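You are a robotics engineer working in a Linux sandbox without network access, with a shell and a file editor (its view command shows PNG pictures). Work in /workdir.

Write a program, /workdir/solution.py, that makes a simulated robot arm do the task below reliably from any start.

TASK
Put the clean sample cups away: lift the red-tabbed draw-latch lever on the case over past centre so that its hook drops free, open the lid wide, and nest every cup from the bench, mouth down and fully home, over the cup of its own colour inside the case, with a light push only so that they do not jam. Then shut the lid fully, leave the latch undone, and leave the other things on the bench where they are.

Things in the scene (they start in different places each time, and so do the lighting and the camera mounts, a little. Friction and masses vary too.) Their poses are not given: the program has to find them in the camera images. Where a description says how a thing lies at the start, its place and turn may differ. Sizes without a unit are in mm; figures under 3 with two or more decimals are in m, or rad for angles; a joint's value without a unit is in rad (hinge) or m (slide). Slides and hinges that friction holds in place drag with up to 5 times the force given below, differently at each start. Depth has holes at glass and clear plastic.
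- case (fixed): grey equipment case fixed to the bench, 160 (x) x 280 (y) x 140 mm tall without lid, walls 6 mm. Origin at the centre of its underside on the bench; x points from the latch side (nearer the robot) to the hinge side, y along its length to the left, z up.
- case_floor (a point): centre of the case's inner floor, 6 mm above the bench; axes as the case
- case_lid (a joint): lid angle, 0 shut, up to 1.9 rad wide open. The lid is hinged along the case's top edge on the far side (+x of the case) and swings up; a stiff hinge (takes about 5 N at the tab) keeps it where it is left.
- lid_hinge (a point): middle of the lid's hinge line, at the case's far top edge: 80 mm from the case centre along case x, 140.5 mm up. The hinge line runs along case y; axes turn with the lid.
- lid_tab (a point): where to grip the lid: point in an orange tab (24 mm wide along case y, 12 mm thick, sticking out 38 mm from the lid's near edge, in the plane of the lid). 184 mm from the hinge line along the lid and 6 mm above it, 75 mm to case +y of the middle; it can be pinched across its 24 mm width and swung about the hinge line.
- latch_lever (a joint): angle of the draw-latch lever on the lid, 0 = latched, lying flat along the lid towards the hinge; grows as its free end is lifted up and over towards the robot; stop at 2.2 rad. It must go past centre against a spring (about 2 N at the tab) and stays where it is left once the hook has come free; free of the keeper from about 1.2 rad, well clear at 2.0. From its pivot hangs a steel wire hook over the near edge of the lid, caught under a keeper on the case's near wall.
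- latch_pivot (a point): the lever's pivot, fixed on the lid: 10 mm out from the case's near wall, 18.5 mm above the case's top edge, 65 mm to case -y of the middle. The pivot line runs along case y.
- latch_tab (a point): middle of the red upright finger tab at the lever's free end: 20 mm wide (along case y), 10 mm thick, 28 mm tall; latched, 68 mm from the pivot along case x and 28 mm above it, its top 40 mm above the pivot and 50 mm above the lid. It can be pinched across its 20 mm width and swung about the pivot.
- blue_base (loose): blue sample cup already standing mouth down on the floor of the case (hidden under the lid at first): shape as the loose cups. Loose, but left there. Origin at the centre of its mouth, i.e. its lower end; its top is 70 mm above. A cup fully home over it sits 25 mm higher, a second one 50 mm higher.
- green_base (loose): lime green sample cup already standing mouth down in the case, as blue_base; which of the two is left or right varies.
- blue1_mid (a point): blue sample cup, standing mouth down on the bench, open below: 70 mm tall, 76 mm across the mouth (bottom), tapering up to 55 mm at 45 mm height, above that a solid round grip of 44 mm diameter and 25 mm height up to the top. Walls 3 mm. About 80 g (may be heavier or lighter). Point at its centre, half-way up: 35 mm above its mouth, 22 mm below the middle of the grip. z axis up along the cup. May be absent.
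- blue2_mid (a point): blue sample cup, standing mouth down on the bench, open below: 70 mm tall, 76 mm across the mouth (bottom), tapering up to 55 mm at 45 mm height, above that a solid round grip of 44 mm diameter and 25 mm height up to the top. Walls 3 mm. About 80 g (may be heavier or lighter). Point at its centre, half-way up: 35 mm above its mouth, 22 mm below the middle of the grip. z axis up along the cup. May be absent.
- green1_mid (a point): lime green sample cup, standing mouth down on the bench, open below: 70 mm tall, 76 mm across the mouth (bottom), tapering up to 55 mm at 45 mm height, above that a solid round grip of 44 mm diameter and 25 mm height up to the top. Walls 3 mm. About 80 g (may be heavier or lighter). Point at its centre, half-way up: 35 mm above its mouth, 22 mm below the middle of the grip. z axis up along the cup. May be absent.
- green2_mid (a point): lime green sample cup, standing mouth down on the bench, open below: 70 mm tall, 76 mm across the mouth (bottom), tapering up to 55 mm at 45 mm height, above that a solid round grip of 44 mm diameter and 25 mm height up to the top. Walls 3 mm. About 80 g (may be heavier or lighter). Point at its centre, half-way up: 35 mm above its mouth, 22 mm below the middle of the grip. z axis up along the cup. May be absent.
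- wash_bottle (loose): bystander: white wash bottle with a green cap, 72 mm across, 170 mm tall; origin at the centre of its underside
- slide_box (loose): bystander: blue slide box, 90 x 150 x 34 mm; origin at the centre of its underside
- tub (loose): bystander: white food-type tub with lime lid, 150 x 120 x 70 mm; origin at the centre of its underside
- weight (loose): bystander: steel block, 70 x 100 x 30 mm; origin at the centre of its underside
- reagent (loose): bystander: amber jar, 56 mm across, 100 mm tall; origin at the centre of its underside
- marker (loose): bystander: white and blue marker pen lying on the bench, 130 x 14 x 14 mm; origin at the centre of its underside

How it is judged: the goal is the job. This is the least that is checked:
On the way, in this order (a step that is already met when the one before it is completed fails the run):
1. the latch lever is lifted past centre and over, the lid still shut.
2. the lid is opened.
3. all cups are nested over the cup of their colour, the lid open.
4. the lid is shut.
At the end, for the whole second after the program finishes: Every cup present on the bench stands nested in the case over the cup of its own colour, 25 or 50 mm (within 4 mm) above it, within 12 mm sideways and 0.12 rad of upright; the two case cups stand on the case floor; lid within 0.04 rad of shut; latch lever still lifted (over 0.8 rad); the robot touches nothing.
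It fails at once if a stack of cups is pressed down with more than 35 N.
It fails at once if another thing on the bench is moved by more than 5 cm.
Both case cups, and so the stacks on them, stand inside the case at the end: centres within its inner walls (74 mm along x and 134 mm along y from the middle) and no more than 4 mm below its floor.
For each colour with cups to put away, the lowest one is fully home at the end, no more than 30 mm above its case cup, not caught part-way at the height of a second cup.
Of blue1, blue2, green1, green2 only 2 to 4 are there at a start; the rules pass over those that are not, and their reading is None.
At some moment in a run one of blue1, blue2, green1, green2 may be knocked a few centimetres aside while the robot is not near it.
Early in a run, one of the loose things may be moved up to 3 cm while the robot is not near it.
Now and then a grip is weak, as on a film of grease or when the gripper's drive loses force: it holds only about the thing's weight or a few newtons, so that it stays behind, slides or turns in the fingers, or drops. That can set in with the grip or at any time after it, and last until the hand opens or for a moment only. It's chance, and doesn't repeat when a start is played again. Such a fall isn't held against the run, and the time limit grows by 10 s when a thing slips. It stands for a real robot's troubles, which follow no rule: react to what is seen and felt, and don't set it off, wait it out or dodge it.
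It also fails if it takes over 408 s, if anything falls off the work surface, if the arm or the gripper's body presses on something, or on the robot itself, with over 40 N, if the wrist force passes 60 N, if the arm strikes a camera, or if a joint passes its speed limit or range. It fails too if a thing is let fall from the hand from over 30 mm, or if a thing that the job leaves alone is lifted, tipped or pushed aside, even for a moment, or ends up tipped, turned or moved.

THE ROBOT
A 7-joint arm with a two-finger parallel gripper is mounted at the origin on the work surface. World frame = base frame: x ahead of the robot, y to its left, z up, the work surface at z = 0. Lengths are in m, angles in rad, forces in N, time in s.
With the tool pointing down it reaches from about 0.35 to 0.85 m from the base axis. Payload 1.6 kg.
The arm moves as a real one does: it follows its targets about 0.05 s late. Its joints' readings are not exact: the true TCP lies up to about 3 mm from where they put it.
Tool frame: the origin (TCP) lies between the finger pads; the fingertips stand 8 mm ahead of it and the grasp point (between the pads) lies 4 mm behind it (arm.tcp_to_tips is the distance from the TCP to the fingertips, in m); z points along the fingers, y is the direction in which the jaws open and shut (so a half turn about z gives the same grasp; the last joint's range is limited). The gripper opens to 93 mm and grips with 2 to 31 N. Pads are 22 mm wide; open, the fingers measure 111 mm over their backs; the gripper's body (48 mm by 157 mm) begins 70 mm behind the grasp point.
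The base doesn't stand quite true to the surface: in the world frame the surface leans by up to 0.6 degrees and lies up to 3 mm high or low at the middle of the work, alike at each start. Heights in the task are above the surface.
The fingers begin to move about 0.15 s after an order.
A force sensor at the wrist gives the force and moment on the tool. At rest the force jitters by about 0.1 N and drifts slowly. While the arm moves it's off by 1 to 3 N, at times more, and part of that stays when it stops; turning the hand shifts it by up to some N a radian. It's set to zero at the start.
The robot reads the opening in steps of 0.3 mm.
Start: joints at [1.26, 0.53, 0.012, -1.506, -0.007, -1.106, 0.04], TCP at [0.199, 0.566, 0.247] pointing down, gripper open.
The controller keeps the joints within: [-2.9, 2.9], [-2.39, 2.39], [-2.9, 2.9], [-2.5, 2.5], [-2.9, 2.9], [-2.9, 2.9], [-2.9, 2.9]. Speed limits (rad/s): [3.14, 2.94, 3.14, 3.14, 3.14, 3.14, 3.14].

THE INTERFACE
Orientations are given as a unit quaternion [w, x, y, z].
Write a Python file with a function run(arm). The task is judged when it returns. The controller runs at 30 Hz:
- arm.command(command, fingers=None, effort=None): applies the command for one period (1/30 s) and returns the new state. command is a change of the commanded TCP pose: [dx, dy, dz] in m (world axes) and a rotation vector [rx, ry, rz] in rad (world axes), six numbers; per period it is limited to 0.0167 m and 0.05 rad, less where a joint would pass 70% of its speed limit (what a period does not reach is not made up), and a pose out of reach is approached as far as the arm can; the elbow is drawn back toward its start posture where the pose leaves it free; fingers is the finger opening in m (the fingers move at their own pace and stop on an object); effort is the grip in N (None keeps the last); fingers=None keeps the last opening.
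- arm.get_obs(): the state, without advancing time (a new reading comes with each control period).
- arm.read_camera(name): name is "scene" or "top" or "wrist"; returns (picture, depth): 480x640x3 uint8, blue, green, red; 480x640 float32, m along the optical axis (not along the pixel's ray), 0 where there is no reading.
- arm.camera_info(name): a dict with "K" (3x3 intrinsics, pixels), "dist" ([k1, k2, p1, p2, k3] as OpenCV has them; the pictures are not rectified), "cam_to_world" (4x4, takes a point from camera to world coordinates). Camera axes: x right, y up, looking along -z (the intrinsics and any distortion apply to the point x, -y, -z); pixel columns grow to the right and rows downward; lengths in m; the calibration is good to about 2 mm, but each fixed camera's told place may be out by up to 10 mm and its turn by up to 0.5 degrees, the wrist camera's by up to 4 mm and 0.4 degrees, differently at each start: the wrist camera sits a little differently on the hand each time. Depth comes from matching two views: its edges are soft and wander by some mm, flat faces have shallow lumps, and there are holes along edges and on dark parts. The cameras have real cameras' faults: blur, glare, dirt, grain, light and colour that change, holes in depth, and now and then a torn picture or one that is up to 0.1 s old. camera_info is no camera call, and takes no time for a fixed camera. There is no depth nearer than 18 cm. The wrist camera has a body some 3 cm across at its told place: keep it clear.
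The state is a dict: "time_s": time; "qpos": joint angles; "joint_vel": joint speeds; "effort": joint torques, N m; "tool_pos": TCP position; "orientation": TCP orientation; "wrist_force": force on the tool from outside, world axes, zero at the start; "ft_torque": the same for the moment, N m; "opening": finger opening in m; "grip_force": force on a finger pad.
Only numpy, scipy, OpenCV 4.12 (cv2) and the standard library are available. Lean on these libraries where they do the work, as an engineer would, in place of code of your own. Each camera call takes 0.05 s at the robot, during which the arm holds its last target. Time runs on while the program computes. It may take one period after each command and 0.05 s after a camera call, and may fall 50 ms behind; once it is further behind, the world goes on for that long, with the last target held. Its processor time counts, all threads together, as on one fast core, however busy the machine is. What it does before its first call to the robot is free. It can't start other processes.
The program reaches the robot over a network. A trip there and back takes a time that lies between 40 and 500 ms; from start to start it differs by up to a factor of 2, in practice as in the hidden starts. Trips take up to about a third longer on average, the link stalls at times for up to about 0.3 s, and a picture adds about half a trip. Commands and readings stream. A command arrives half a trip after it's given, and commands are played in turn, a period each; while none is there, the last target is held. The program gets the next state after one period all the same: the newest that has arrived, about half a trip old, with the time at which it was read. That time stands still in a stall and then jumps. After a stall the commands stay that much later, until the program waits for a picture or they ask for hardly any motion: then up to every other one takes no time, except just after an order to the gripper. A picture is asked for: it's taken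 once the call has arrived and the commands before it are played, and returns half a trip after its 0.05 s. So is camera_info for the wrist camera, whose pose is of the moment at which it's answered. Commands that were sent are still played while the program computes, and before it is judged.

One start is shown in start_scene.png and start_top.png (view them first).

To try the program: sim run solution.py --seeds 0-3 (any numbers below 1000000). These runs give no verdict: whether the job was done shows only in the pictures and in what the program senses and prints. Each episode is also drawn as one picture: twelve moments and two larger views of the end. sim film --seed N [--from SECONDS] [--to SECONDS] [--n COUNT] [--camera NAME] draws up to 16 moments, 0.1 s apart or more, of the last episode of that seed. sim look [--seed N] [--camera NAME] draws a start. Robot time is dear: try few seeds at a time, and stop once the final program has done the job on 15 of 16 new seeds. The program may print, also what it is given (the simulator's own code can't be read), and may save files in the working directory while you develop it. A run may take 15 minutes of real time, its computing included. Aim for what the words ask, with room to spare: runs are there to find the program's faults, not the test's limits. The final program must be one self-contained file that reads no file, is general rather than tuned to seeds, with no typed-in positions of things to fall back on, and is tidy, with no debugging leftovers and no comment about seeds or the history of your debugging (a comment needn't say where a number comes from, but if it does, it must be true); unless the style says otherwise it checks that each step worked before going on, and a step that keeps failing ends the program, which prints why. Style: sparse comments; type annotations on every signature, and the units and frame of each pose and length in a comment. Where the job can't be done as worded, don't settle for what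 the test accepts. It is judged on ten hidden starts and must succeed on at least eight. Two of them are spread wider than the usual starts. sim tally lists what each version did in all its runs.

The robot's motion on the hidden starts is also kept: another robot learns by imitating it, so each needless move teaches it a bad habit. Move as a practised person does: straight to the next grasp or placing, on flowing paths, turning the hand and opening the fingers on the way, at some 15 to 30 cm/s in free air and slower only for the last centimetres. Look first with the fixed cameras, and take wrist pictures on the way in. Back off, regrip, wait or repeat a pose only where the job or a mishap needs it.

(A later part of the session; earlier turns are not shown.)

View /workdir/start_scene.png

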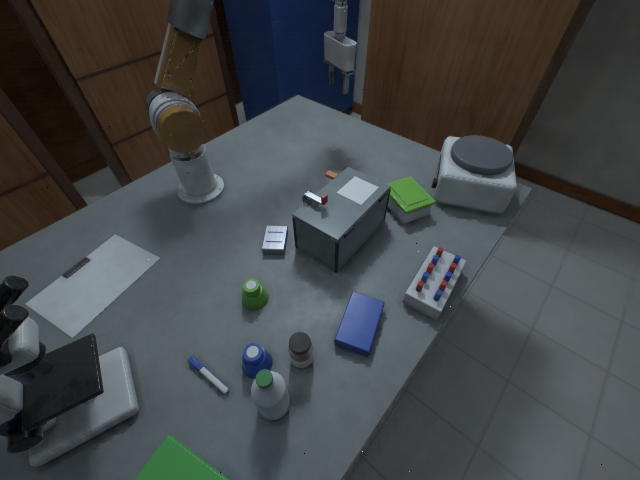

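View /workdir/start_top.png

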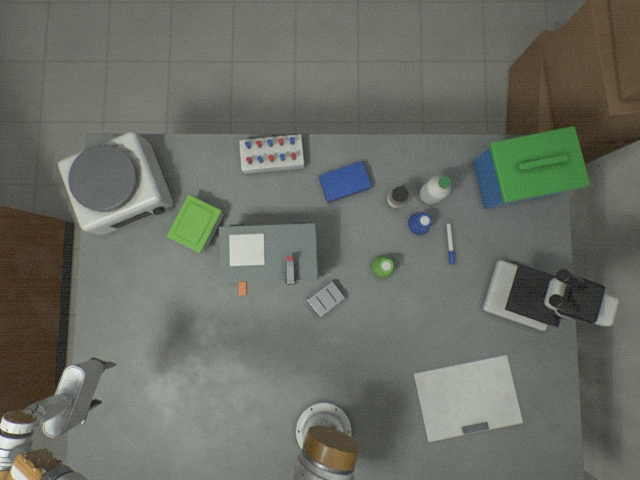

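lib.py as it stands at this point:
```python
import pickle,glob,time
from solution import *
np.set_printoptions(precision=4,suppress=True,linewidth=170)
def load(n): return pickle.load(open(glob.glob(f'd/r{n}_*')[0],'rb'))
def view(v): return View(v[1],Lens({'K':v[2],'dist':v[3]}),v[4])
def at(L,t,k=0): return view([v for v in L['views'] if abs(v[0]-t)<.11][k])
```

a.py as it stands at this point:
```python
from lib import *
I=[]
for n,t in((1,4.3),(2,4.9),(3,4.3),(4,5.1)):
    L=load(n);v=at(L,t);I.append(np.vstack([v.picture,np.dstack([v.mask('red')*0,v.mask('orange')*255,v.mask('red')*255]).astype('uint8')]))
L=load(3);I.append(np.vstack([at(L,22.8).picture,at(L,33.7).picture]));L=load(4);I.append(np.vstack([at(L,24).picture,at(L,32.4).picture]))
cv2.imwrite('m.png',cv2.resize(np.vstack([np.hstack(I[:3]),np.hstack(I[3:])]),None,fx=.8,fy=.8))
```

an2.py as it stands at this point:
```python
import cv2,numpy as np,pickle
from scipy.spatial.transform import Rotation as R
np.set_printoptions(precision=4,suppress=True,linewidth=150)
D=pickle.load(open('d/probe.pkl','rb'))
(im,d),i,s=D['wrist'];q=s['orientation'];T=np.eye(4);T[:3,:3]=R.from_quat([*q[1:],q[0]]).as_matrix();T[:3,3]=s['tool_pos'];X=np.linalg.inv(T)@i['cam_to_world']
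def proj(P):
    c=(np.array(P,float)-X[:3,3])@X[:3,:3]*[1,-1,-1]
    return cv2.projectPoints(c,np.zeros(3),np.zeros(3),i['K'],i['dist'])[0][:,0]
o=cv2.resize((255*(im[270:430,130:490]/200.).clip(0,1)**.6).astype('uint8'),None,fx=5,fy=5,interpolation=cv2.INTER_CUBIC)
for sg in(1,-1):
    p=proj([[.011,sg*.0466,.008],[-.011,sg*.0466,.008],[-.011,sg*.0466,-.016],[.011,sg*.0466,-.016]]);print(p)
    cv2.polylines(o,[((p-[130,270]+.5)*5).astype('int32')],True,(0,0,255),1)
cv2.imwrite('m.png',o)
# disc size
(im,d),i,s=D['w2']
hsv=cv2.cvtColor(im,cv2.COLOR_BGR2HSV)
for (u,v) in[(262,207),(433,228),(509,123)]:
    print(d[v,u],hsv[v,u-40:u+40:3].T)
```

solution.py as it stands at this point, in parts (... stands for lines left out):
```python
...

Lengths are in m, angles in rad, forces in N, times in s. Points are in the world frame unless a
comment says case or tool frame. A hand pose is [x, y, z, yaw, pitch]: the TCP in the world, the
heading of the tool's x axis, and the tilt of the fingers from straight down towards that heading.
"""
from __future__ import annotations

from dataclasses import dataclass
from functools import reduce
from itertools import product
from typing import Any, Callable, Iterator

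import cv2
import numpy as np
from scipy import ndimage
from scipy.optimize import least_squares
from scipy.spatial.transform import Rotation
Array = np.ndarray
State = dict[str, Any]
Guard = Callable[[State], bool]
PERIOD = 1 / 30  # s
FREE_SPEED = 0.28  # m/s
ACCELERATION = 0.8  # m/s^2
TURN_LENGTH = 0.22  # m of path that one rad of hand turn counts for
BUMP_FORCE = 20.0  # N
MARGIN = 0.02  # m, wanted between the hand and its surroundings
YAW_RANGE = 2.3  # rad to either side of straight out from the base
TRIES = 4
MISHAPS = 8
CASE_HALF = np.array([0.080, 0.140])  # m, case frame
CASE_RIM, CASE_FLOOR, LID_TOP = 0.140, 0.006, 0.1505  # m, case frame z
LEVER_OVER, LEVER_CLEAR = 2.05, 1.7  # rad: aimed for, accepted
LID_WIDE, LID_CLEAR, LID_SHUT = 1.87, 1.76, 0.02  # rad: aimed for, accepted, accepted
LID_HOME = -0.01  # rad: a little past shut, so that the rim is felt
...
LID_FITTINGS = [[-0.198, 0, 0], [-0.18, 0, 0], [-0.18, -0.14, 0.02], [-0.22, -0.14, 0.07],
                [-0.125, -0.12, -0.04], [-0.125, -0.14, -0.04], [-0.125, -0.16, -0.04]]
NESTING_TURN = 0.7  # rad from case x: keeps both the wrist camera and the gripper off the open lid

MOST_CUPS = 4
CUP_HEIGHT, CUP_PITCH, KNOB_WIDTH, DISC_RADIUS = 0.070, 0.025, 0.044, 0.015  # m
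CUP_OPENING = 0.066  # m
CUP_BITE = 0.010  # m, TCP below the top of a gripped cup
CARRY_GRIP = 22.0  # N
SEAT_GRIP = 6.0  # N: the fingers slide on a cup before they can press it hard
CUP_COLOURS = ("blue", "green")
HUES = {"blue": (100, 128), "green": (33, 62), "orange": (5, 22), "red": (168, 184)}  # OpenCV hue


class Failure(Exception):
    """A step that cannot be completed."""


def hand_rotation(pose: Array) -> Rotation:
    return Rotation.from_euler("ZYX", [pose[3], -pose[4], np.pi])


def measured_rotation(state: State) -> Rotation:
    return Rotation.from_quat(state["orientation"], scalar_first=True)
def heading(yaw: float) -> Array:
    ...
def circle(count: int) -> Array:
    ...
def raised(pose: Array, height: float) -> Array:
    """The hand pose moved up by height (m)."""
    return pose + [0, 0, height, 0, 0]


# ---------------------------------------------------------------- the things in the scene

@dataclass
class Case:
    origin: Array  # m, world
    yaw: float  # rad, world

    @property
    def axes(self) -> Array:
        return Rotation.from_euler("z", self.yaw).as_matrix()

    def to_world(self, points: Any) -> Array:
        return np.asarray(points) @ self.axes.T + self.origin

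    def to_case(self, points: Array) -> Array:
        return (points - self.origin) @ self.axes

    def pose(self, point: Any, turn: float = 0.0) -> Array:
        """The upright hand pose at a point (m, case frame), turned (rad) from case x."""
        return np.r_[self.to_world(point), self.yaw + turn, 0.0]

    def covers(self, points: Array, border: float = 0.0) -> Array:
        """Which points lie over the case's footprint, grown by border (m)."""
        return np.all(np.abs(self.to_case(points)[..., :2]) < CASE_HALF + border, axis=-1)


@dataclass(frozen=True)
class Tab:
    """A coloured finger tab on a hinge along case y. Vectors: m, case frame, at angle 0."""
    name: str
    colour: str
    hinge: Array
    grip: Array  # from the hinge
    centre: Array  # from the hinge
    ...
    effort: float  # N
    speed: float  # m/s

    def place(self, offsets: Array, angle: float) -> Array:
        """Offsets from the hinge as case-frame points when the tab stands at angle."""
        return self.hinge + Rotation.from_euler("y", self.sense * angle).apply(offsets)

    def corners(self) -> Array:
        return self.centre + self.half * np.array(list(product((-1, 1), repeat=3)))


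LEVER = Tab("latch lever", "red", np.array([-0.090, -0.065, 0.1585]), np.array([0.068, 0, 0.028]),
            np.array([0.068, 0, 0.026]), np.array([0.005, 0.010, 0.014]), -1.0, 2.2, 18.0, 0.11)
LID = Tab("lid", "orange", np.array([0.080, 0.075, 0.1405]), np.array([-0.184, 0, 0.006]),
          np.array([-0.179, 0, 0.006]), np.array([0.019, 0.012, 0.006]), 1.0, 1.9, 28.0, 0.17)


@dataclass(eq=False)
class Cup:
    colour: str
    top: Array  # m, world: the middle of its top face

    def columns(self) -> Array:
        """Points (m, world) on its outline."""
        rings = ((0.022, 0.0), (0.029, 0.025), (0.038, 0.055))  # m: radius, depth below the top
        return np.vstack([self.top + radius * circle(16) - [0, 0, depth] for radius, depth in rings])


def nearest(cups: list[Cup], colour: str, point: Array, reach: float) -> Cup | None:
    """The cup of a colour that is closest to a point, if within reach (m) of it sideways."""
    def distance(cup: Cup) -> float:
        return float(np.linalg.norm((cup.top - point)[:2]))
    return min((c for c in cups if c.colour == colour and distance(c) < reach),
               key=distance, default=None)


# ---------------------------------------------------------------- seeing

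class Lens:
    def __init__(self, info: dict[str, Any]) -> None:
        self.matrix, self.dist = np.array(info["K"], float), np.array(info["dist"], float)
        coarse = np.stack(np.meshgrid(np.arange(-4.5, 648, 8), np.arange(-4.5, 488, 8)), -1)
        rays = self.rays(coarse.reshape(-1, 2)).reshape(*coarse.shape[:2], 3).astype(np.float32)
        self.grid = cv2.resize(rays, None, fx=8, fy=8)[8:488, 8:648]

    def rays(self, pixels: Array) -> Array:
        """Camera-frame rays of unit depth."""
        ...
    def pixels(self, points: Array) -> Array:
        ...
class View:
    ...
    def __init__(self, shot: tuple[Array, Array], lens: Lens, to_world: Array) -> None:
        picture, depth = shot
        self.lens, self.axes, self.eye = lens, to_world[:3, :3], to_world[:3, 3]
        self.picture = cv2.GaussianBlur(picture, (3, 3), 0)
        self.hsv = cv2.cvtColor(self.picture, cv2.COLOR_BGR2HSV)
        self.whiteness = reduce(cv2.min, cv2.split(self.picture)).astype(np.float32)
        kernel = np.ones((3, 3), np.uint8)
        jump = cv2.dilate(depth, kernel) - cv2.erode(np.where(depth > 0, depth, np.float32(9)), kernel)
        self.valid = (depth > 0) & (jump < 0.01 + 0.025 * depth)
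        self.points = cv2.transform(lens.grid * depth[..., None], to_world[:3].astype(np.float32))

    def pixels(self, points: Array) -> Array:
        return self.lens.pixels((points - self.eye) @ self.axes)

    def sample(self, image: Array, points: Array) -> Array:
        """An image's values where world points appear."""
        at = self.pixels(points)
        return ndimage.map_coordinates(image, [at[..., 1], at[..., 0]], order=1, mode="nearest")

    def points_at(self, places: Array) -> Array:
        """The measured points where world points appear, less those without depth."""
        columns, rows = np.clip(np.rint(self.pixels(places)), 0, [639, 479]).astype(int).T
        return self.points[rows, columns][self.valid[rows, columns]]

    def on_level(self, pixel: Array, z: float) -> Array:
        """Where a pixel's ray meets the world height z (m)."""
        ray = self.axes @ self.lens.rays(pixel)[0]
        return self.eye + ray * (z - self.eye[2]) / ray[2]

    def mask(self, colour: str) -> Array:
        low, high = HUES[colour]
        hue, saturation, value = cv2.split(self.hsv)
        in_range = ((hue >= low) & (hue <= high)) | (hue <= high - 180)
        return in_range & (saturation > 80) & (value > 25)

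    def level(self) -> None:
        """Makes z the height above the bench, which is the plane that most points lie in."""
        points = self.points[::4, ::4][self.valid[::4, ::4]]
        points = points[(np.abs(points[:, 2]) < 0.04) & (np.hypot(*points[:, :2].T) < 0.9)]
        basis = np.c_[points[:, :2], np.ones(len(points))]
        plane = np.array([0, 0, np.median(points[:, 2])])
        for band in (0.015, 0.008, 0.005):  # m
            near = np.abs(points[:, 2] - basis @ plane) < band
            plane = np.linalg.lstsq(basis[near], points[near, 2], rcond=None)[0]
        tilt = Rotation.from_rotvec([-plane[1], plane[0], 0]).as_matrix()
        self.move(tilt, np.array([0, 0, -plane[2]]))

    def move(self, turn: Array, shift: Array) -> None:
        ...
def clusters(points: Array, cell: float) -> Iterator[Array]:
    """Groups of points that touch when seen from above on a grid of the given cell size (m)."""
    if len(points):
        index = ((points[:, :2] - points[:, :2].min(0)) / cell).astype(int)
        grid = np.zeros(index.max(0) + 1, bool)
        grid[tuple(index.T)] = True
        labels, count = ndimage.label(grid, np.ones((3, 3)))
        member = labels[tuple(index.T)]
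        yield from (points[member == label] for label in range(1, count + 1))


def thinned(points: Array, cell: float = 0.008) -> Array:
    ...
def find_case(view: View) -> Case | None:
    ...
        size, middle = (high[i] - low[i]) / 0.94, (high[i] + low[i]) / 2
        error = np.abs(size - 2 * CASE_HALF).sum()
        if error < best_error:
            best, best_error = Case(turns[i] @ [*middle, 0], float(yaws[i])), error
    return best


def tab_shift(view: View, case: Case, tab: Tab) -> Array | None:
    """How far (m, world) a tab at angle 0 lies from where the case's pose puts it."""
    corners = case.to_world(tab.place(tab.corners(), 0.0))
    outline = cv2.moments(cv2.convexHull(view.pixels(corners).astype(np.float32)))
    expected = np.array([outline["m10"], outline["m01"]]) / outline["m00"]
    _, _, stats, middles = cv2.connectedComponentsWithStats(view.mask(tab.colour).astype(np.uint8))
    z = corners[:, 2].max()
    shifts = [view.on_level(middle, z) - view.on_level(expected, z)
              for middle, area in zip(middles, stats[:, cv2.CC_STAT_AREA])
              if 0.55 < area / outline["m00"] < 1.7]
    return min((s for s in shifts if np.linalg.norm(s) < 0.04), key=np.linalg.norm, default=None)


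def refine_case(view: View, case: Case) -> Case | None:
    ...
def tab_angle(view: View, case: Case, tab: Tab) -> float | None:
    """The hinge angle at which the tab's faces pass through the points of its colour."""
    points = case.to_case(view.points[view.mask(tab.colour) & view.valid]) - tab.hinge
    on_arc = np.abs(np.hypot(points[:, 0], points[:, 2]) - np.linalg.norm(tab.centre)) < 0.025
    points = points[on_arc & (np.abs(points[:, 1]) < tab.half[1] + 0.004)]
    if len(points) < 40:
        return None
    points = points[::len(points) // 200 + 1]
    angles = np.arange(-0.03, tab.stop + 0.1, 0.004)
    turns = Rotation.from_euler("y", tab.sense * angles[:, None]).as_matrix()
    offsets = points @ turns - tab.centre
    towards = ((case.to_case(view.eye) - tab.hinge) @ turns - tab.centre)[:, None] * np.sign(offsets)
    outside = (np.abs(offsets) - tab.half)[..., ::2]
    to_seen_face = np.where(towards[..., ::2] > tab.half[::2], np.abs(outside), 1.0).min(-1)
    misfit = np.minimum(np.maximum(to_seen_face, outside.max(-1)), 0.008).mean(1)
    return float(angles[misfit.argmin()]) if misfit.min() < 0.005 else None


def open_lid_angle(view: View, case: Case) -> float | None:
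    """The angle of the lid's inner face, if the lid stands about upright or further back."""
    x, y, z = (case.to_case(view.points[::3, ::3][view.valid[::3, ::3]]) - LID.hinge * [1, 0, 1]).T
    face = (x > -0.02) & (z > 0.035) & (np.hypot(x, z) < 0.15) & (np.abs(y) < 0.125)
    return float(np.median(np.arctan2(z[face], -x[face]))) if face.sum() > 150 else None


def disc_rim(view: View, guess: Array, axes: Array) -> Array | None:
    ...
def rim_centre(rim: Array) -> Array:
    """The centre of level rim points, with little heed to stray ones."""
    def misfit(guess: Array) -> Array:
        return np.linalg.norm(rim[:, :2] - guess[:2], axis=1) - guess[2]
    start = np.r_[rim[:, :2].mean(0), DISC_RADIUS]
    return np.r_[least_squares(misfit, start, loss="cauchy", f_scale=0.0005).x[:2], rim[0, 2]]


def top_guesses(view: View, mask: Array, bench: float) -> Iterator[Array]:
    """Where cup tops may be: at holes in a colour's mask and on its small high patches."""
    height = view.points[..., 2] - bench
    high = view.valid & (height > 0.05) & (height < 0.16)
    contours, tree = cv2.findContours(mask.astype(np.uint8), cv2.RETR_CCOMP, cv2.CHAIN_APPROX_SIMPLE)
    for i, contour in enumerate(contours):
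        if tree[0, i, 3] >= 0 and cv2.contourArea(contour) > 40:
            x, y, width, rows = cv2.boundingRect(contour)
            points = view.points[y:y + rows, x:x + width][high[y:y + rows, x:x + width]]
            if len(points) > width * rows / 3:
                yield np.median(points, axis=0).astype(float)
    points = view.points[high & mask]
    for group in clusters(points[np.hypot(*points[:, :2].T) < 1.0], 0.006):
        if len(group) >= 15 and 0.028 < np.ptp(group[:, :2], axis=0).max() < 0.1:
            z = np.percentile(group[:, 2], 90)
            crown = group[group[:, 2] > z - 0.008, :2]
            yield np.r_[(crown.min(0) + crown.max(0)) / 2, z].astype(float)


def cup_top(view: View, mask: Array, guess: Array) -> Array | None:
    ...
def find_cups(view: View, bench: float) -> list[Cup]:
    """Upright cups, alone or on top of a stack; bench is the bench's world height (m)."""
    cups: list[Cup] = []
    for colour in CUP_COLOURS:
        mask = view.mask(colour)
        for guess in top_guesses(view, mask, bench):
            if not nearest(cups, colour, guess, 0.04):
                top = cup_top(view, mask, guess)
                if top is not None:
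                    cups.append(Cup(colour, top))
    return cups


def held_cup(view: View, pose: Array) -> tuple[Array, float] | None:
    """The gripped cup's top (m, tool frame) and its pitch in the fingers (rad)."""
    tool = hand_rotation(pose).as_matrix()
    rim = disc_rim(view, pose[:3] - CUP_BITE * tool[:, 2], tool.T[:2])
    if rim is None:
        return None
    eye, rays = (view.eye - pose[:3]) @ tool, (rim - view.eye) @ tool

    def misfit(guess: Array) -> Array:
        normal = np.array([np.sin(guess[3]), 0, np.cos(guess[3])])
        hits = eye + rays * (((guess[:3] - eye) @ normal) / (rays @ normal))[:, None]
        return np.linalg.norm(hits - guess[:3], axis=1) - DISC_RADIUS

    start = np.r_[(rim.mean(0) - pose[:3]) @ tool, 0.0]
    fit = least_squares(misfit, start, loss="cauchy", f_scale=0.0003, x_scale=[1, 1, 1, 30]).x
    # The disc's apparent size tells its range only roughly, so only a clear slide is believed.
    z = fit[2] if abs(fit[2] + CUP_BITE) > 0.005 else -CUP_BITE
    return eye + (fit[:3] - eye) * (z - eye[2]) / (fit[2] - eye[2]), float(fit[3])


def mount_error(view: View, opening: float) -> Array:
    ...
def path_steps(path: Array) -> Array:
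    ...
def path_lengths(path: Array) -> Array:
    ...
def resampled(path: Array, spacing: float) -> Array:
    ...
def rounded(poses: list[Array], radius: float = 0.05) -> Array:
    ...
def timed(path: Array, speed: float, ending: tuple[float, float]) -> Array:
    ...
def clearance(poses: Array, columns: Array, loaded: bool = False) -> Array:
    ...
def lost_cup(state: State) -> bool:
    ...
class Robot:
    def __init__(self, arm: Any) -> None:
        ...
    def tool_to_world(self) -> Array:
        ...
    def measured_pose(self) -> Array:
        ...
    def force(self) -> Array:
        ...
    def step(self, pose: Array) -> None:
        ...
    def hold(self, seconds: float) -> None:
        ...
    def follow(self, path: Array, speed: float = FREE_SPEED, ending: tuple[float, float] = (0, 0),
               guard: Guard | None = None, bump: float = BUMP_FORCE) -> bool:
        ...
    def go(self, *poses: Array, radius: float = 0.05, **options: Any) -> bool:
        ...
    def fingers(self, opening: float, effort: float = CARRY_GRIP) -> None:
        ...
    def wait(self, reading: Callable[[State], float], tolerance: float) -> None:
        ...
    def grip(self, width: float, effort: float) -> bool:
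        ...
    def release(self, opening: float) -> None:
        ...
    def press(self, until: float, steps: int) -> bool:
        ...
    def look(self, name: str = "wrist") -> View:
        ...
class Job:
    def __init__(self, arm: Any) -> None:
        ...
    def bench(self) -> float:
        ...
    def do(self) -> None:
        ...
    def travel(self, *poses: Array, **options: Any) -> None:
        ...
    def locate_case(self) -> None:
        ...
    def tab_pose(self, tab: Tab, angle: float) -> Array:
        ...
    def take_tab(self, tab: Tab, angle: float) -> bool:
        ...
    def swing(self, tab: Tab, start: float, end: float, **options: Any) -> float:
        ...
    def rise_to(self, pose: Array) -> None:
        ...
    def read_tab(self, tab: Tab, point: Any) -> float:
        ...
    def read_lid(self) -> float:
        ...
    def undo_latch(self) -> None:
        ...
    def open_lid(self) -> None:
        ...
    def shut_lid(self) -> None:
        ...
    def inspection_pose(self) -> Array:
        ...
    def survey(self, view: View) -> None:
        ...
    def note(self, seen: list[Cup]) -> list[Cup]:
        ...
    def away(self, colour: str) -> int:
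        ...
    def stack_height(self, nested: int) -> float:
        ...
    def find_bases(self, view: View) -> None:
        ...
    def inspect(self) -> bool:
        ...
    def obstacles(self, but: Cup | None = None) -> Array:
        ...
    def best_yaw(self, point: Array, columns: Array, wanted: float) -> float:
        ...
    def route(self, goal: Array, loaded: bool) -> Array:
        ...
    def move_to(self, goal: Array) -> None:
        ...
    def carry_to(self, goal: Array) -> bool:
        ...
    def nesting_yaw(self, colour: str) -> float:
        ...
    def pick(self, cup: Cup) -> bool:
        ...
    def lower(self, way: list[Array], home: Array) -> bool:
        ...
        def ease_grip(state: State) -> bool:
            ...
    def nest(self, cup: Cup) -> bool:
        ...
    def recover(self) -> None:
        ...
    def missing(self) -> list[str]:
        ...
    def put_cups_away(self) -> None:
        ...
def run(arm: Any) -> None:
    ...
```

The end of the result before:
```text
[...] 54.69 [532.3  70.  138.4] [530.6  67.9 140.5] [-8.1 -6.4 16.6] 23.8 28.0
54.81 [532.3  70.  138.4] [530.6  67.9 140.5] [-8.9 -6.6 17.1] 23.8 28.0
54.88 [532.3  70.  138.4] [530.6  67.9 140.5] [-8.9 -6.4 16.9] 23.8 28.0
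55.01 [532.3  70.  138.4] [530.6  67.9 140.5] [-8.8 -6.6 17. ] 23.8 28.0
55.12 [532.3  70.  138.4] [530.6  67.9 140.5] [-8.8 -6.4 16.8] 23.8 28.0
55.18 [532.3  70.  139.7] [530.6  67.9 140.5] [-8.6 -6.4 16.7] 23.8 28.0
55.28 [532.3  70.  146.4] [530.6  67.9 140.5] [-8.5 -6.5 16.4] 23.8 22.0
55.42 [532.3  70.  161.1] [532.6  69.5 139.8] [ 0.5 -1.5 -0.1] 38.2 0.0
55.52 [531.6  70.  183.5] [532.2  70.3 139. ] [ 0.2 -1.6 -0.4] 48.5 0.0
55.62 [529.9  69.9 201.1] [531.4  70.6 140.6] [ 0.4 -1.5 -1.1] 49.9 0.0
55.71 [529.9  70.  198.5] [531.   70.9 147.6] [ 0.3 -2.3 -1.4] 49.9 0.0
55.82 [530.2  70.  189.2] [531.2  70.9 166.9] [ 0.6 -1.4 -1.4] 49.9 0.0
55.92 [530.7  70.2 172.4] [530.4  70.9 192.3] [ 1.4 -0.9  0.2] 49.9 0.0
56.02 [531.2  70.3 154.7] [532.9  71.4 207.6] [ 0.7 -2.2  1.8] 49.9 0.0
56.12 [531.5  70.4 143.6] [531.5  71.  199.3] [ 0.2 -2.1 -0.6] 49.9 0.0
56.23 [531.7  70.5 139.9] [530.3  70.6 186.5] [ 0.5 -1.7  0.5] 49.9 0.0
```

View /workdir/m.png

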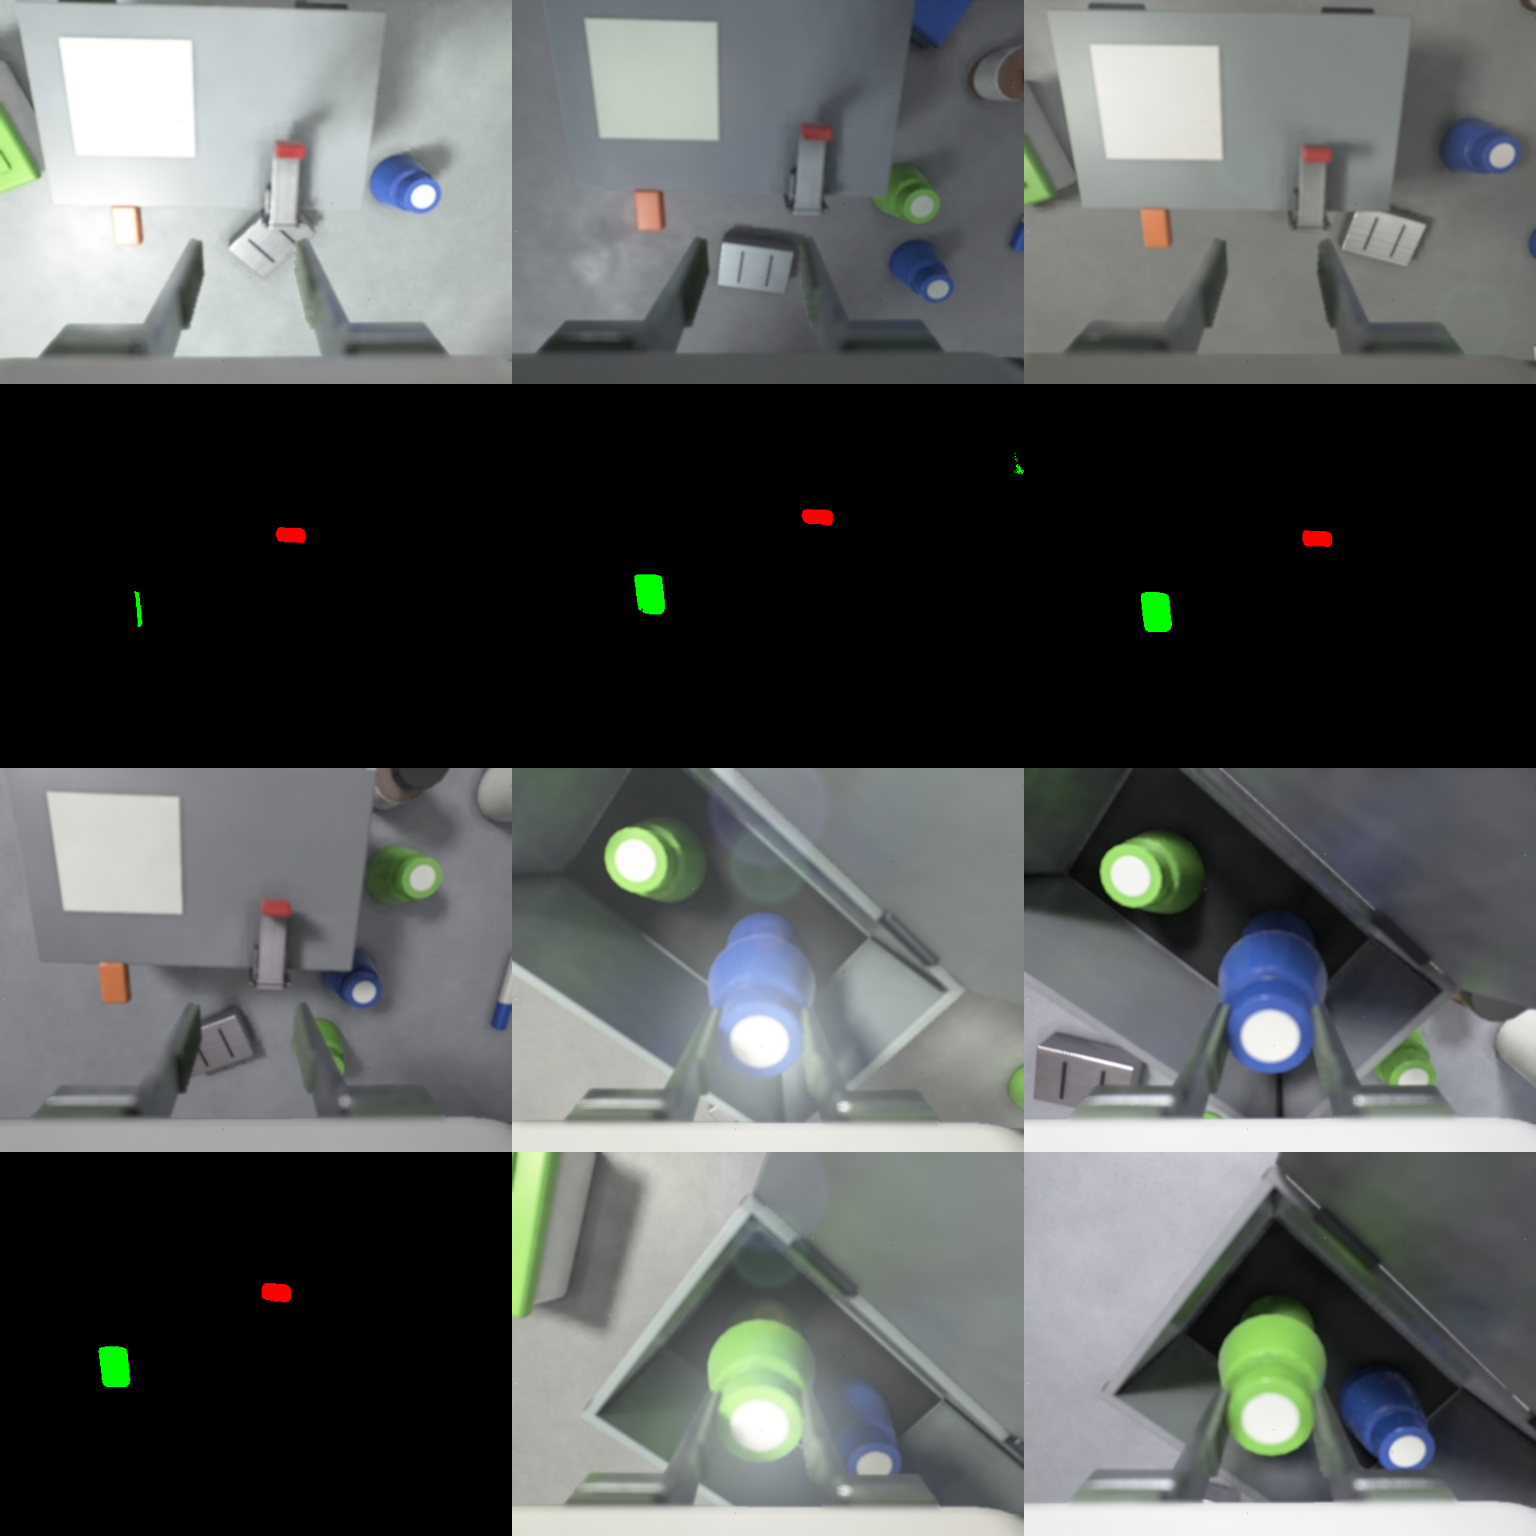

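```bash
cd /workdir; cp solution.py old.py; cat > ed.py <<'E'
s=open('solution.py').read()
def rep(a,b):
    global s
    assert s.count(a)==1,(s.count(a),a)
    s=s.replace(a,b)
def span(a,b,new):
    global s
    i=s.index(a); j=s.index(b,i); s=s[:i]+new+s[j:]
def save(): open('solution.py','w').write(s)
E
python3 - <<'E'
exec(open('ed.py').read())
span("CUP_COLOURS = ","\n\n\nclass Failure",'''# m: radius and depth below the top, along a cup's outside
CUP_PROFILE = np.array([[0, 0], [0.022, 0], [0.022, 0.025], [0.0275, 0.025], [0.038, 0.070]])
CUP_HUES = {"blue": (100, 128), "green": (33, 62)}  # OpenCV hue
UP = np.array([0.0, 0.0, 1.0])''')
s=s.replace("CUP_COLOURS","CUP_HUES")
rep('''    """A coloured finger tab''','''    """A finger tab''')
rep("    name: str\n    colour: str\n","    name: str\n")
span("    def corners(","@dataclass(eq=False)",'''
LEVER = Tab("latch lever", hinge=np.array([-0.090, -0.065, 0.1585]), grip=np.array([0.068, 0, 0.028]),
            centre=np.array([0.068, 0, 0.020]), half=np.array([0.005, 0.010, 0.020]),
            sense=-1.0, stop=2.2, effort=22.0, speed=0.11)
LID = Tab("lid", hinge=np.array([0.080, 0.075, 0.1405]), grip=np.array([-0.184, 0, 0.006]),
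          centre=np.array([-0.179, 0, 0.006]), half=np.array([0.019, 0.012, 0.006]),
          sense=1.0, stop=1.9, effort=30.0, speed=0.17)


''')
span("@dataclass(eq=False)","def nearest(",'''@dataclass(eq=False)
class Cup:
    colour: str
    top: Array  # m, world: the middle of its top face
    axis: Array = field(default_factory=UP.copy)  # unit vector from its mouth to its top

    def columns(self) -> Array:
        """Points (m, world) on the outline of an upright cup."""
        rings = ((0.022, 0.0), (0.029, 0.025), (0.038, 0.055))  # m: radius, depth below the top
        return np.vstack([self.top + radius * circle(16) - depth * UP for radius, depth in rings])

    def section(self, points: Array) -> Array:
        """Each point's distance from the axis and depth below the top (m)."""
        depth = (self.top - points) @ self.axis
        return np.c_[np.linalg.norm(points - self.top + np.outer(depth, self.axis), axis=1), depth]

    def distances(self, points: Array) -> Array:
        """Each point's distance (m) from the cup's outside."""
        offsets, sides = self.section(points)[:, None] - CUP_PROFILE[:-1], np.diff(CUP_PROFILE, axis=0)
        along = np.clip((offsets * sides).sum(-1) / (sides ** 2).sum(-1), 0, 1)
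        return np.linalg.norm(offsets - along[..., None] * sides, axis=-1).min(1)


''')
rep("import dataclass","import dataclass, field")
span("    def points_at(","    def on_level(",'''    def cloud(self, stride: int = 1) -> Array:
        return self.points[::stride, ::stride][self.valid[::stride, ::stride]]

    def window(self, point: Array, radius: float) -> tuple[slice, slice]:
        """Some 50 rows and columns that cover a ball of radius (m) about a world point."""
        half = radius * self.lens.matrix[0, 0] / abs((point - self.eye) @ self.axes[:, 2])
        column, row = (slice(max(int(at - half), 0), max(int(at + half), 0), int(half / 30) + 1)
                       for at in self.pixels(point))
        return row, column

''')
span("    def mask(","    def level(","")
rep("        self.hsv = cv2.cvtColor(self.picture, cv2.COLOR_BGR2HSV)\n","""        hsv = cv2.cvtColor(self.picture, cv2.COLOR_BGR2HSV)
        self.masks = {colour: cv2.inRange(hsv, (low, 65, 20), (high, 255, 255)) > 0
                      for colour, (low, high) in CUP_HUES.items()}
""")
rep("self.points[::4, ::4][self.valid[::4, ::4]]","self.cloud(4)")
rep("view.points[::3, ::3][view.valid[::3, ::3]]) - LID","view.cloud(3)) - LID")
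rep("        yield from (points[member == label] for label in range(1, count + 1))","        yield from np.split(points[np.argsort(member)], np.cumsum(np.bincount(member)[1:-1]))")
rep("labels, count = ndimage.label(grid, np.ones((3, 3)))\n        member = labels[tuple(index.T)]","member = ndimage.label(grid, np.ones((3, 3)))[0][tuple(index.T)]")
span("def tab_shift(","    angles = np.arange(-0.03",'''def lid_outline(points: Array) -> list[Array]:
    """Points along the near, left and right edges of the lid's top (m, case frame)."""
    def edge(across: int, sign: int, stations: Array) -> Array:
        strips = [points[np.abs(points[:, 1 - across] - at) < 0.002] for at in stations]
        ends = [strip[(sign * strip[:, across]).argmax()] for strip in strips if len(strip) > 10]
        return np.reshape(ends, (-1, 3))

    ys, xs = np.arange(-0.125, 0.126, 0.005), np.arange(-0.065, 0.05, 0.005)
    ys = ys[(np.abs(ys - LID.hinge[1]) > 0.022) & (np.abs(ys - LEVER.hinge[1]) > 0.028)]
    return [edge(0, -1, ys), edge(1, 1, xs), edge(1, -1, xs)]


def refine_case(view: View, case: Case) -> Case | None:
    """The shut case's pose from the height and the edges of its lid in a wrist view."""
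    points = view.cloud()
    points = points[case.covers(points, 0.035) & (np.abs(points[:, 2] - LID_TOP) < 0.025)]
    if len(points) < 10000:
        return None
    z = float(np.median(points[:, 2]))
    points = points[np.abs(points[:, 2] - z) < 0.006]

    def misfit(guess: Array, edges: list[Array]) -> Array:
        near, left, right = (Case(np.r_[guess[:2], 0], guess[2]).to_case(edge) for edge in edges)
        half = CASE_HALF + guess[3]
        return np.r_[near[:, 0] + half[0], left[:, 1] - half[1], right[:, 1] + half[1]]

    for _ in range(2):
        edges = [case.to_world(edge) for edge in lid_outline(case.to_case(points))]
        if min(map(len, edges)) < 10:
            return None
        fit = least_squares(misfit, np.r_[case.origin[:2], case.yaw, 0], args=(edges,),
                            loss="soft_l1", f_scale=0.0015)
        case = Case(np.r_[fit.x[:2], z - LID_TOP], float(fit.x[2]))
    return case if abs(fit.x[3]) < 0.004 and np.percentile(np.abs(fit.fun), 75) < 0.003 else None


def tab_angle(view: View, case: Case, tab: Tab) -> float | None:
    """The hinge angle at which the tab's faces pass through the points seen along its arc."""
    points = case.to_case(view.cloud()) - tab.hinge
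    beyond = np.hypot(points[:, 0], points[:, 2]) - abs(tab.centre[0])
    points = points[(beyond > -0.004) & (beyond < 0.016) & (points[:, 2] > 0.003)
                    & (np.abs(points[:, 1]) < tab.half[1] - 0.003)]
    if len(points) < 40:
        return None
    points = points[::len(points) // 150 + 1]
''')
span("def top_guesses(","def held_cup(",'''def top_guesses(view: View, bench: float) -> Iterator[Array]:
    """Where cup tops may be: at holes in the cups' colours and on small high patches."""
    height = view.points[..., 2] - bench
    high = view.valid & (height > 0.052) & (height < 0.16)
    coloured = reduce(np.logical_or, view.masks.values())
    contours, tree = cv2.findContours(coloured.astype(np.uint8), cv2.RETR_CCOMP, cv2.CHAIN_APPROX_SIMPLE)
    for i, contour in enumerate(contours):
        if tree[0, i, 3] >= 0 and cv2.contourArea(contour) > 40:
            x, y, width, rows = cv2.boundingRect(contour)
            points = view.points[y:y + rows, x:x + width][high[y:y + rows, x:x + width]]
            if len(points) > width * rows / 3:
                yield np.median(points, axis=0).astype(float)
    for points in (view.points[high & coloured], view.points[high]):
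        for group in clusters(points[np.hypot(*points[:, :2].T) < 1.0], 0.005):
            if len(group) >= 15 and 0.028 < np.ptp(group[:, :2], axis=0).max() < 0.1:
                z = np.percentile(group[:, 2], 90)
                crown = group[group[:, 2] > z - 0.008, :2]
                yield np.r_[(crown.min(0) + crown.max(0)) / 2, z].astype(float)


def upright_cup(view: View, guess: Array) -> Cup | None:
    """The cup whose top is near guess, known by its shape and the colour of its side."""
    window = view.window(guess - 0.025 * UP, 0.075)
    valid = view.valid[window]
    points, cup = view.points[window][valid], Cup("", guess)
    for _ in range(4):
        radius, depth = cup.section(points).T
        core = (radius < 0.016) & (np.abs(depth) < 0.025)
        if core.sum() < 12:
            return None
        level = np.sort(depth[core])[int(0.4 * core.sum())]
        face = (radius < 0.032) & (np.abs(depth - level) < 0.007)
        cup.top = np.r_[points[face, :2].mean(0), cup.top[2] - level]
    rim = disc_rim(view, cup.top, np.eye(3)[:2])
    if rim is not None and np.linalg.norm((centre := rim_centre(rim)) - cup.top) < 0.008:
        cup.top = centre
    radius, depth = cup.section(points).T
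    body = (radius < 0.036) & (depth > -0.02) & (depth < 0.06)
    side, face = body & (depth > 0.01), body & (radius < 0.013)
    if min(side.sum(), face.sum()) < 12:
        return None
    shares = {colour: mask[window][valid][side].mean() for colour, mask in view.masks.items()}
    cup.colour = max(shares, key=shares.get)
    noise = 0.003 + 0.003 * np.linalg.norm(cup.top - view.eye)  # m
    misfit = max(np.percentile(cup.distances(points[body]), 75), np.percentile(np.abs(depth[face]), 85))
    return cup if shares[cup.colour] > 0.3 and misfit < noise else None


def find_cups(view: View, bench: float) -> list[Cup]:
    """Upright cups, alone or on top of a stack; bench is the bench's world height (m)."""
    cups: list[Cup] = []

    def known(point: Array) -> bool:
        return any(nearest(cups, colour, point, 0.04) for colour in CUP_HUES)

    for guess in top_guesses(view, bench):
        if not known(guess) and (cup := upright_cup(view, guess)) and not known(cup.top):
            if 0.05 < cup.top[2] - bench < 0.16:
                cups.append(cup)
    return cups


''')
save()
E
cat > a.py <<'E'
from lib import *
import old,solution,sys
cv2.setNumThreads(1)
for n in range(5):
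    L=load(n);top=view(L['views'][1]);top.level();c0=find_case(top)
    v=L['views'][2];t=time.time();c=refine_case(view(v),c0);t=time.time()-t
    co=old.refine_case(old.View(v[1],old.Lens({'K':v[2],'dist':v[3]}),v[4]),old.Case(c0.origin,c0.yaw))
    print('RUN',n,c,co and (co.to_case(c.origin)*1e3,c.yaw-co.yaw),round(t,2))
    for v in L['views'][1:]:
        w=view(v);o=old.View(v[1],old.Lens({'K':v[2],'dist':v[3]}),v[4])
        if w.eye[2]>.7:w.level();o.level()
        t=time.time();r=find_cups(w,c.origin[2]);t=time.time()-t;ro=old.find_cups(o,c.origin[2])
        rad=[np.median(np.linalg.norm(rim-rim_centre(rim),axis=1)) for k in r if (rim:=disc_rim(w,k.top,np.eye(3)[:2])) is not None]
        f=lambda a:a if a is None else round(a,3)
        print(round(v[0],1),round(w.eye[2],2),round(t,2),len(ro),len(r),[(k.colour[0],*(k.top*1e3).round().astype(int).tolist()) for k in r],(np.array(rad)*1e3).round(1),'|',f(tab_angle(w,c,LID)),f(old.tab_angle(o,c,old.LID)),f(tab_angle(w,c,LEVER)),f(old.tab_angle(o,c,old.LEVER)))
D=pickle.load(open('d/probe.pkl','rb'));s=View(D['scene'][0],Lens(D['scene'][1]),D['scene'][1]['cam_to_world']);s.level();print(find_cups(s,0))
S=[s for n in(3,4) for p,s in load(n)['log'] if abs(s['joint_vel']).max()<.1][::4]
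def fk(q,x):
    Rm=np.eye(3);p=np.zeros(3)
    offs=[(0,0,x[0]),(0,x[4],0),(0,x[5],0),(0,x[6],x[1]),(0,x[7],0),(0,x[8],x[2]),(0,x[9],0)]
    for a,sg,qq,o in zip('zyzyzyz',(1,1,1,-1,1,-1,1),q,offs):
        p=p+Rm@o;Rm=Rm@Rotation.from_euler(a,sg*qq).as_matrix()
    return p+Rm@[0,0,x[3]],Rm
r=least_squares(lambda x:np.concatenate([fk(s['qpos'],x)[0]-s['tool_pos'] for s in S]+[1e-3*x[4:]]),[.3,.4,.4,.3]+[0]*6);print(r.x,abs(r.fun).max())
E
OMP_NUM_THREADS=1 python3 a.py
```

```text
RUN 0 Case(origin=array([ 0.5399,  0.1605, -0.0023]), yaw=-0.16873605123725582) (array([ 0.9862,  0.881 , -0.2122]), -0.0033187240517131844) 0.26
0.0 1.33 0.13 4 4 [('g', 480, -302, 66), ('b', 504, -169, 70), ('b', 571, -354, 73), ('g', 686, -102, 69)] [13.8 14.  13.8 13.8] | None None None None
4.3 0.41 0.07 0 0 [] [] | 0.006 0.002 -0.014 -0.018
9.8 0.42 0.05 0 0 [] [] | 0.002 0.002 2.17 2.014
16.2 0.51 0.07 3 3 [('g', 549, 221, 71), ('b', 533, 101, 69), ('b', 501, -152, 60)] [14.4 15.1 14.8] | None 1.874 None None
16.2 1.33 0.21 5 4 [('g', 480, -303, 64), ('b', 496, -153, 73), ('b', 529, 98, 76), ('g', 686, -102, 67)] [13.7 13.9 14.  13.6] | None 1.842 None None
19.8 0.31 0.04 1 1 [('g', 695, -103, 66)] [14.3] | None None None None
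24.6 0.38 0.12 3 2 [('b', 534, 98, 72), ('g', 550, 218, 74)] [15.2 14.6] | None None None None
30.2 0.31 0.07 3 3 [('g', 489, -306, 64), ('b', 505, -156, 66), ('b', 581, -360, 63)] [14.2 14.4 14.4] | None None None None
34.2 0.38 0.08 2 2 [('b', 535, 97, 73), ('g', 552, 220, 100)] [15.  14.4] | None None 0.09 None
40.0 0.31 0.05 2 2 [('g', 491, -306, 66), ('b', 582, -360, 66)] [14.2 14.4] | None None None None
45.1 0.38 0.09 2 2 [('b', 534, 100, 97), ('g', 551, 221, 99)] [15.2 14.4] | None None None None
51.3 0.31 0.05 1 1 [('b', 582, -359, 65)] [14.4] | None None None None
56.1 0.38 0.08 2 2 [('b', 535, 100, 98), ('g', 554, 222, 125)] [14.6 14.4] | None None 0.098 None
61.5 0.51 0.11 2 2 [('g', 553, 225, 124), ('b', 534, 104, 122)] [14.4 14.9] | 1.866 1.87 None None
68.5 0.42 0.06 0 0 [] [] | -0.002 -0.002 2.178 2.026
RUN 1 Case(origin=array([0.5707, 0.166 , 0.0017]), yaw=-0.19561512728158176) None 0.24
0.0 1.3 0.1 3 3 [('b', 438, -54, 70), ('g', 454, -283, 69), ('g', 567, -254, 69)] [13.9 13.6 13.5] | None -0.03 None None
4.3 0.41 0.09 1 1 [('b', 431, -53, 67)] [14.8] | 0.006 -0.006 -0.018 -0.018
5.3 0.43 0.05 1 1 [('b', 430, -53, 66)] [15.] | -0.002 -0.018 -0.03 -0.03
6.3 0.44 0.07 1 1 [('b', 430, -53, 66)] [15.] | -0.006 -0.014 -0.03 0.186
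7.3 0.46 0.06 1 1 [('b', 430, -53, 66)] [15.] | -0.002 -0.01 0.162 0.174
RUN 2 Case(origin=array([0.6082, 0.0482, 0.0015]), yaw=0.1729141460573519) (array([ 0.6533,  1.6316, -0.4976]), -0.00444873581444552) 0.23
0.0 1.32 0.09 2 2 [('b', 417, -234, 70), ('g', 521, -172, 69)] [13.9 14. ] | None -0.03 None None
4.9 0.41 0.1 2 2 [('b', 425, -248, 68), ('g', 530, -187, 68)] [14.4 14. ] | 0.002 0.002 -0.022 -0.022
10.2 0.42 0.08 2 2 [('b', 424, -248, 67), ('g', 529, -187, 68)] [14.4 14. ] | -0.002 -0.002 2.162 2.014
RUN 3 Case(origin=array([ 0.6222,  0.1236, -0.0006]), yaw=-0.17093137599844319) (array([ 1.1849,  0.5257, -0.2812]), -0.0029086695037969235) 0.25
0.0 1.33 0.1 3 3 [('b', 378, -293, 71), ('b', 542, -158, 69), ('g', 640, -302, 68)] [14.2 14.  13.7] | None -0.018 None None
4.3 0.41 0.11 2 1 [('b', 531, -159, 66)] [14.4] | 0.002 0.002 -0.006 -0.01
9.3 0.42 0.04 0 0 [] [] | 0.002 0.002 2.162 2.002
15.7 0.45 0.08 4 4 [('b', 530, -159, 65), ('b', 605, 66, 73), ('g', 633, 188, 75), ('g', 628, -305, 63)] [14.4 14.8 14.8 14.2] | None None None None
15.7 1.33 0.16 3 3 [('b', 379, -294, 70), ('b', 541, -158, 71), ('b', 615, 67, 74)] [14.  13.9 14. ] | None 1.894 None None
18.6 0.32 0.07 1 2 [('b', 534, -161, 69), ('g', 631, -307, 68)] [14.6 14.4] | None None None None
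22.8 0.31 0.06 1 1 [('g', 635, 187, 77)] [14.6] | None None None None
28.4 0.31 0.05 1 1 [('g', 633, -306, 68)] [14.2] | None None None None
33.7 0.31 0.08 1 0 [] [] | None None None None
40.2 0.31 0.02 1 1 [('b', 371, -297, 69)] [14.5] | None None None None
45.1 0.33 0.07 1 1 [('g', 638, 190, 103)] [14.4] | None None None None
49.9 0.45 0.07 2 2 [('b', 608, 69, 125), ('g', 638, 190, 102)] [15.  14.8] | None None None None
49.9 0.83 0.12 1 0 [] [] | None 1.806 None None
RUN 4 Case(origin=array([ 0.6395, -0.0008,  0.0019]), yaw=0.026813205112172493) (array([0.9095, 1.0095, 0.0485]), -0.002991829589938561) 0.19
0.0 1.33 0.11 3 3 [('g', 397, -174, 71), ('b', 509, -202, 71), ('g', 644, -235, 71)] [13.6 14.  13.3] | None -0.03 None None
5.1 0.41 0.11 2 2 [('b', 510, -192, 69), ('g', 647, -234, 69)] [14.4 14. ] | 0.002 0.002 -0.014 -0.018
10.4 0.42 0.09 3 3 [('g', 396, -163, 68), ('b', 509, -192, 68), ('g', 645, -234, 67)] [14.2 14.4 13.9] | -0.002 -0.002 2.154 2.002
16.9 0.46 0.1 4 4 [('b', 508, -192, 68), ('g', 645, -234, 67), ('b', 643, -67, 76), ('g', 627, 60, 78)] [14.6 14.  14.6 14.4] | None None None None
16.9 1.33 0.11 4 4 [('g', 397, -174, 70), ('b', 510, -202, 72), ('g', 642, -234, 73), ('b', 644, -77, 76)] [13.5 14.2 13.  14.2] | None 1.842 None None
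19.8 0.32 0.07 3 2 [('b', 511, -195, 71), ('g', 647, -237, 70)] [14.6 14. ] | None None None None
24.0 0.31 0.11 2 1 [('g', 628, 57, 79)] [14.2] | None None None None
27.8 0.31 0.09 2 2 [('g', 647, -236, 71), ('b', 645, -66, 104)] [14.2 14.4] | None None None None
32.4 0.31 0.06 1 1 [('b', 642, -66, 101)] [14.4] | None None None None
38.0 0.32 0.02 1 1 [('g', 393, -149, 71)] [14.2] | None None None None
42.6 0.33 0.06 1 1 [('b', 643, -65, 101)] [14.5] | None None None None
47.6 0.46 0.08 2 2 [('b', 644, -64, 102), ('g', 631, 64, 129)] [14.6 14.4] | None None None None
47.6 0.82 0.14 2 1 [('b', 643, -65, 100)] [13.8] | None None None None
[Cup(colour='green', top=array([ 0.6865, -0.1003,  0.0681]), axis=array([0., 0., 1.])), Cup(colour='blue', top=array([ 0.5063, -0.1709,  0.0706]), axis=array([0., 0., 1.])), Cup(colour='green', top=array([ 0.4873, -0.3077,  0.07  ]), axis=array([0., 0., 1.])), Cup(colour='blue', top=array([ 0.5743, -0.3568,  0.0683]), axis=array([0., 0., 1.]))]
[ 0.277   0.5034  0.385   0.2919  0.0413  0.0413 -0.0299 -0.0299 -0.0219 -0.0219] 4.1339972052356595e-05
```

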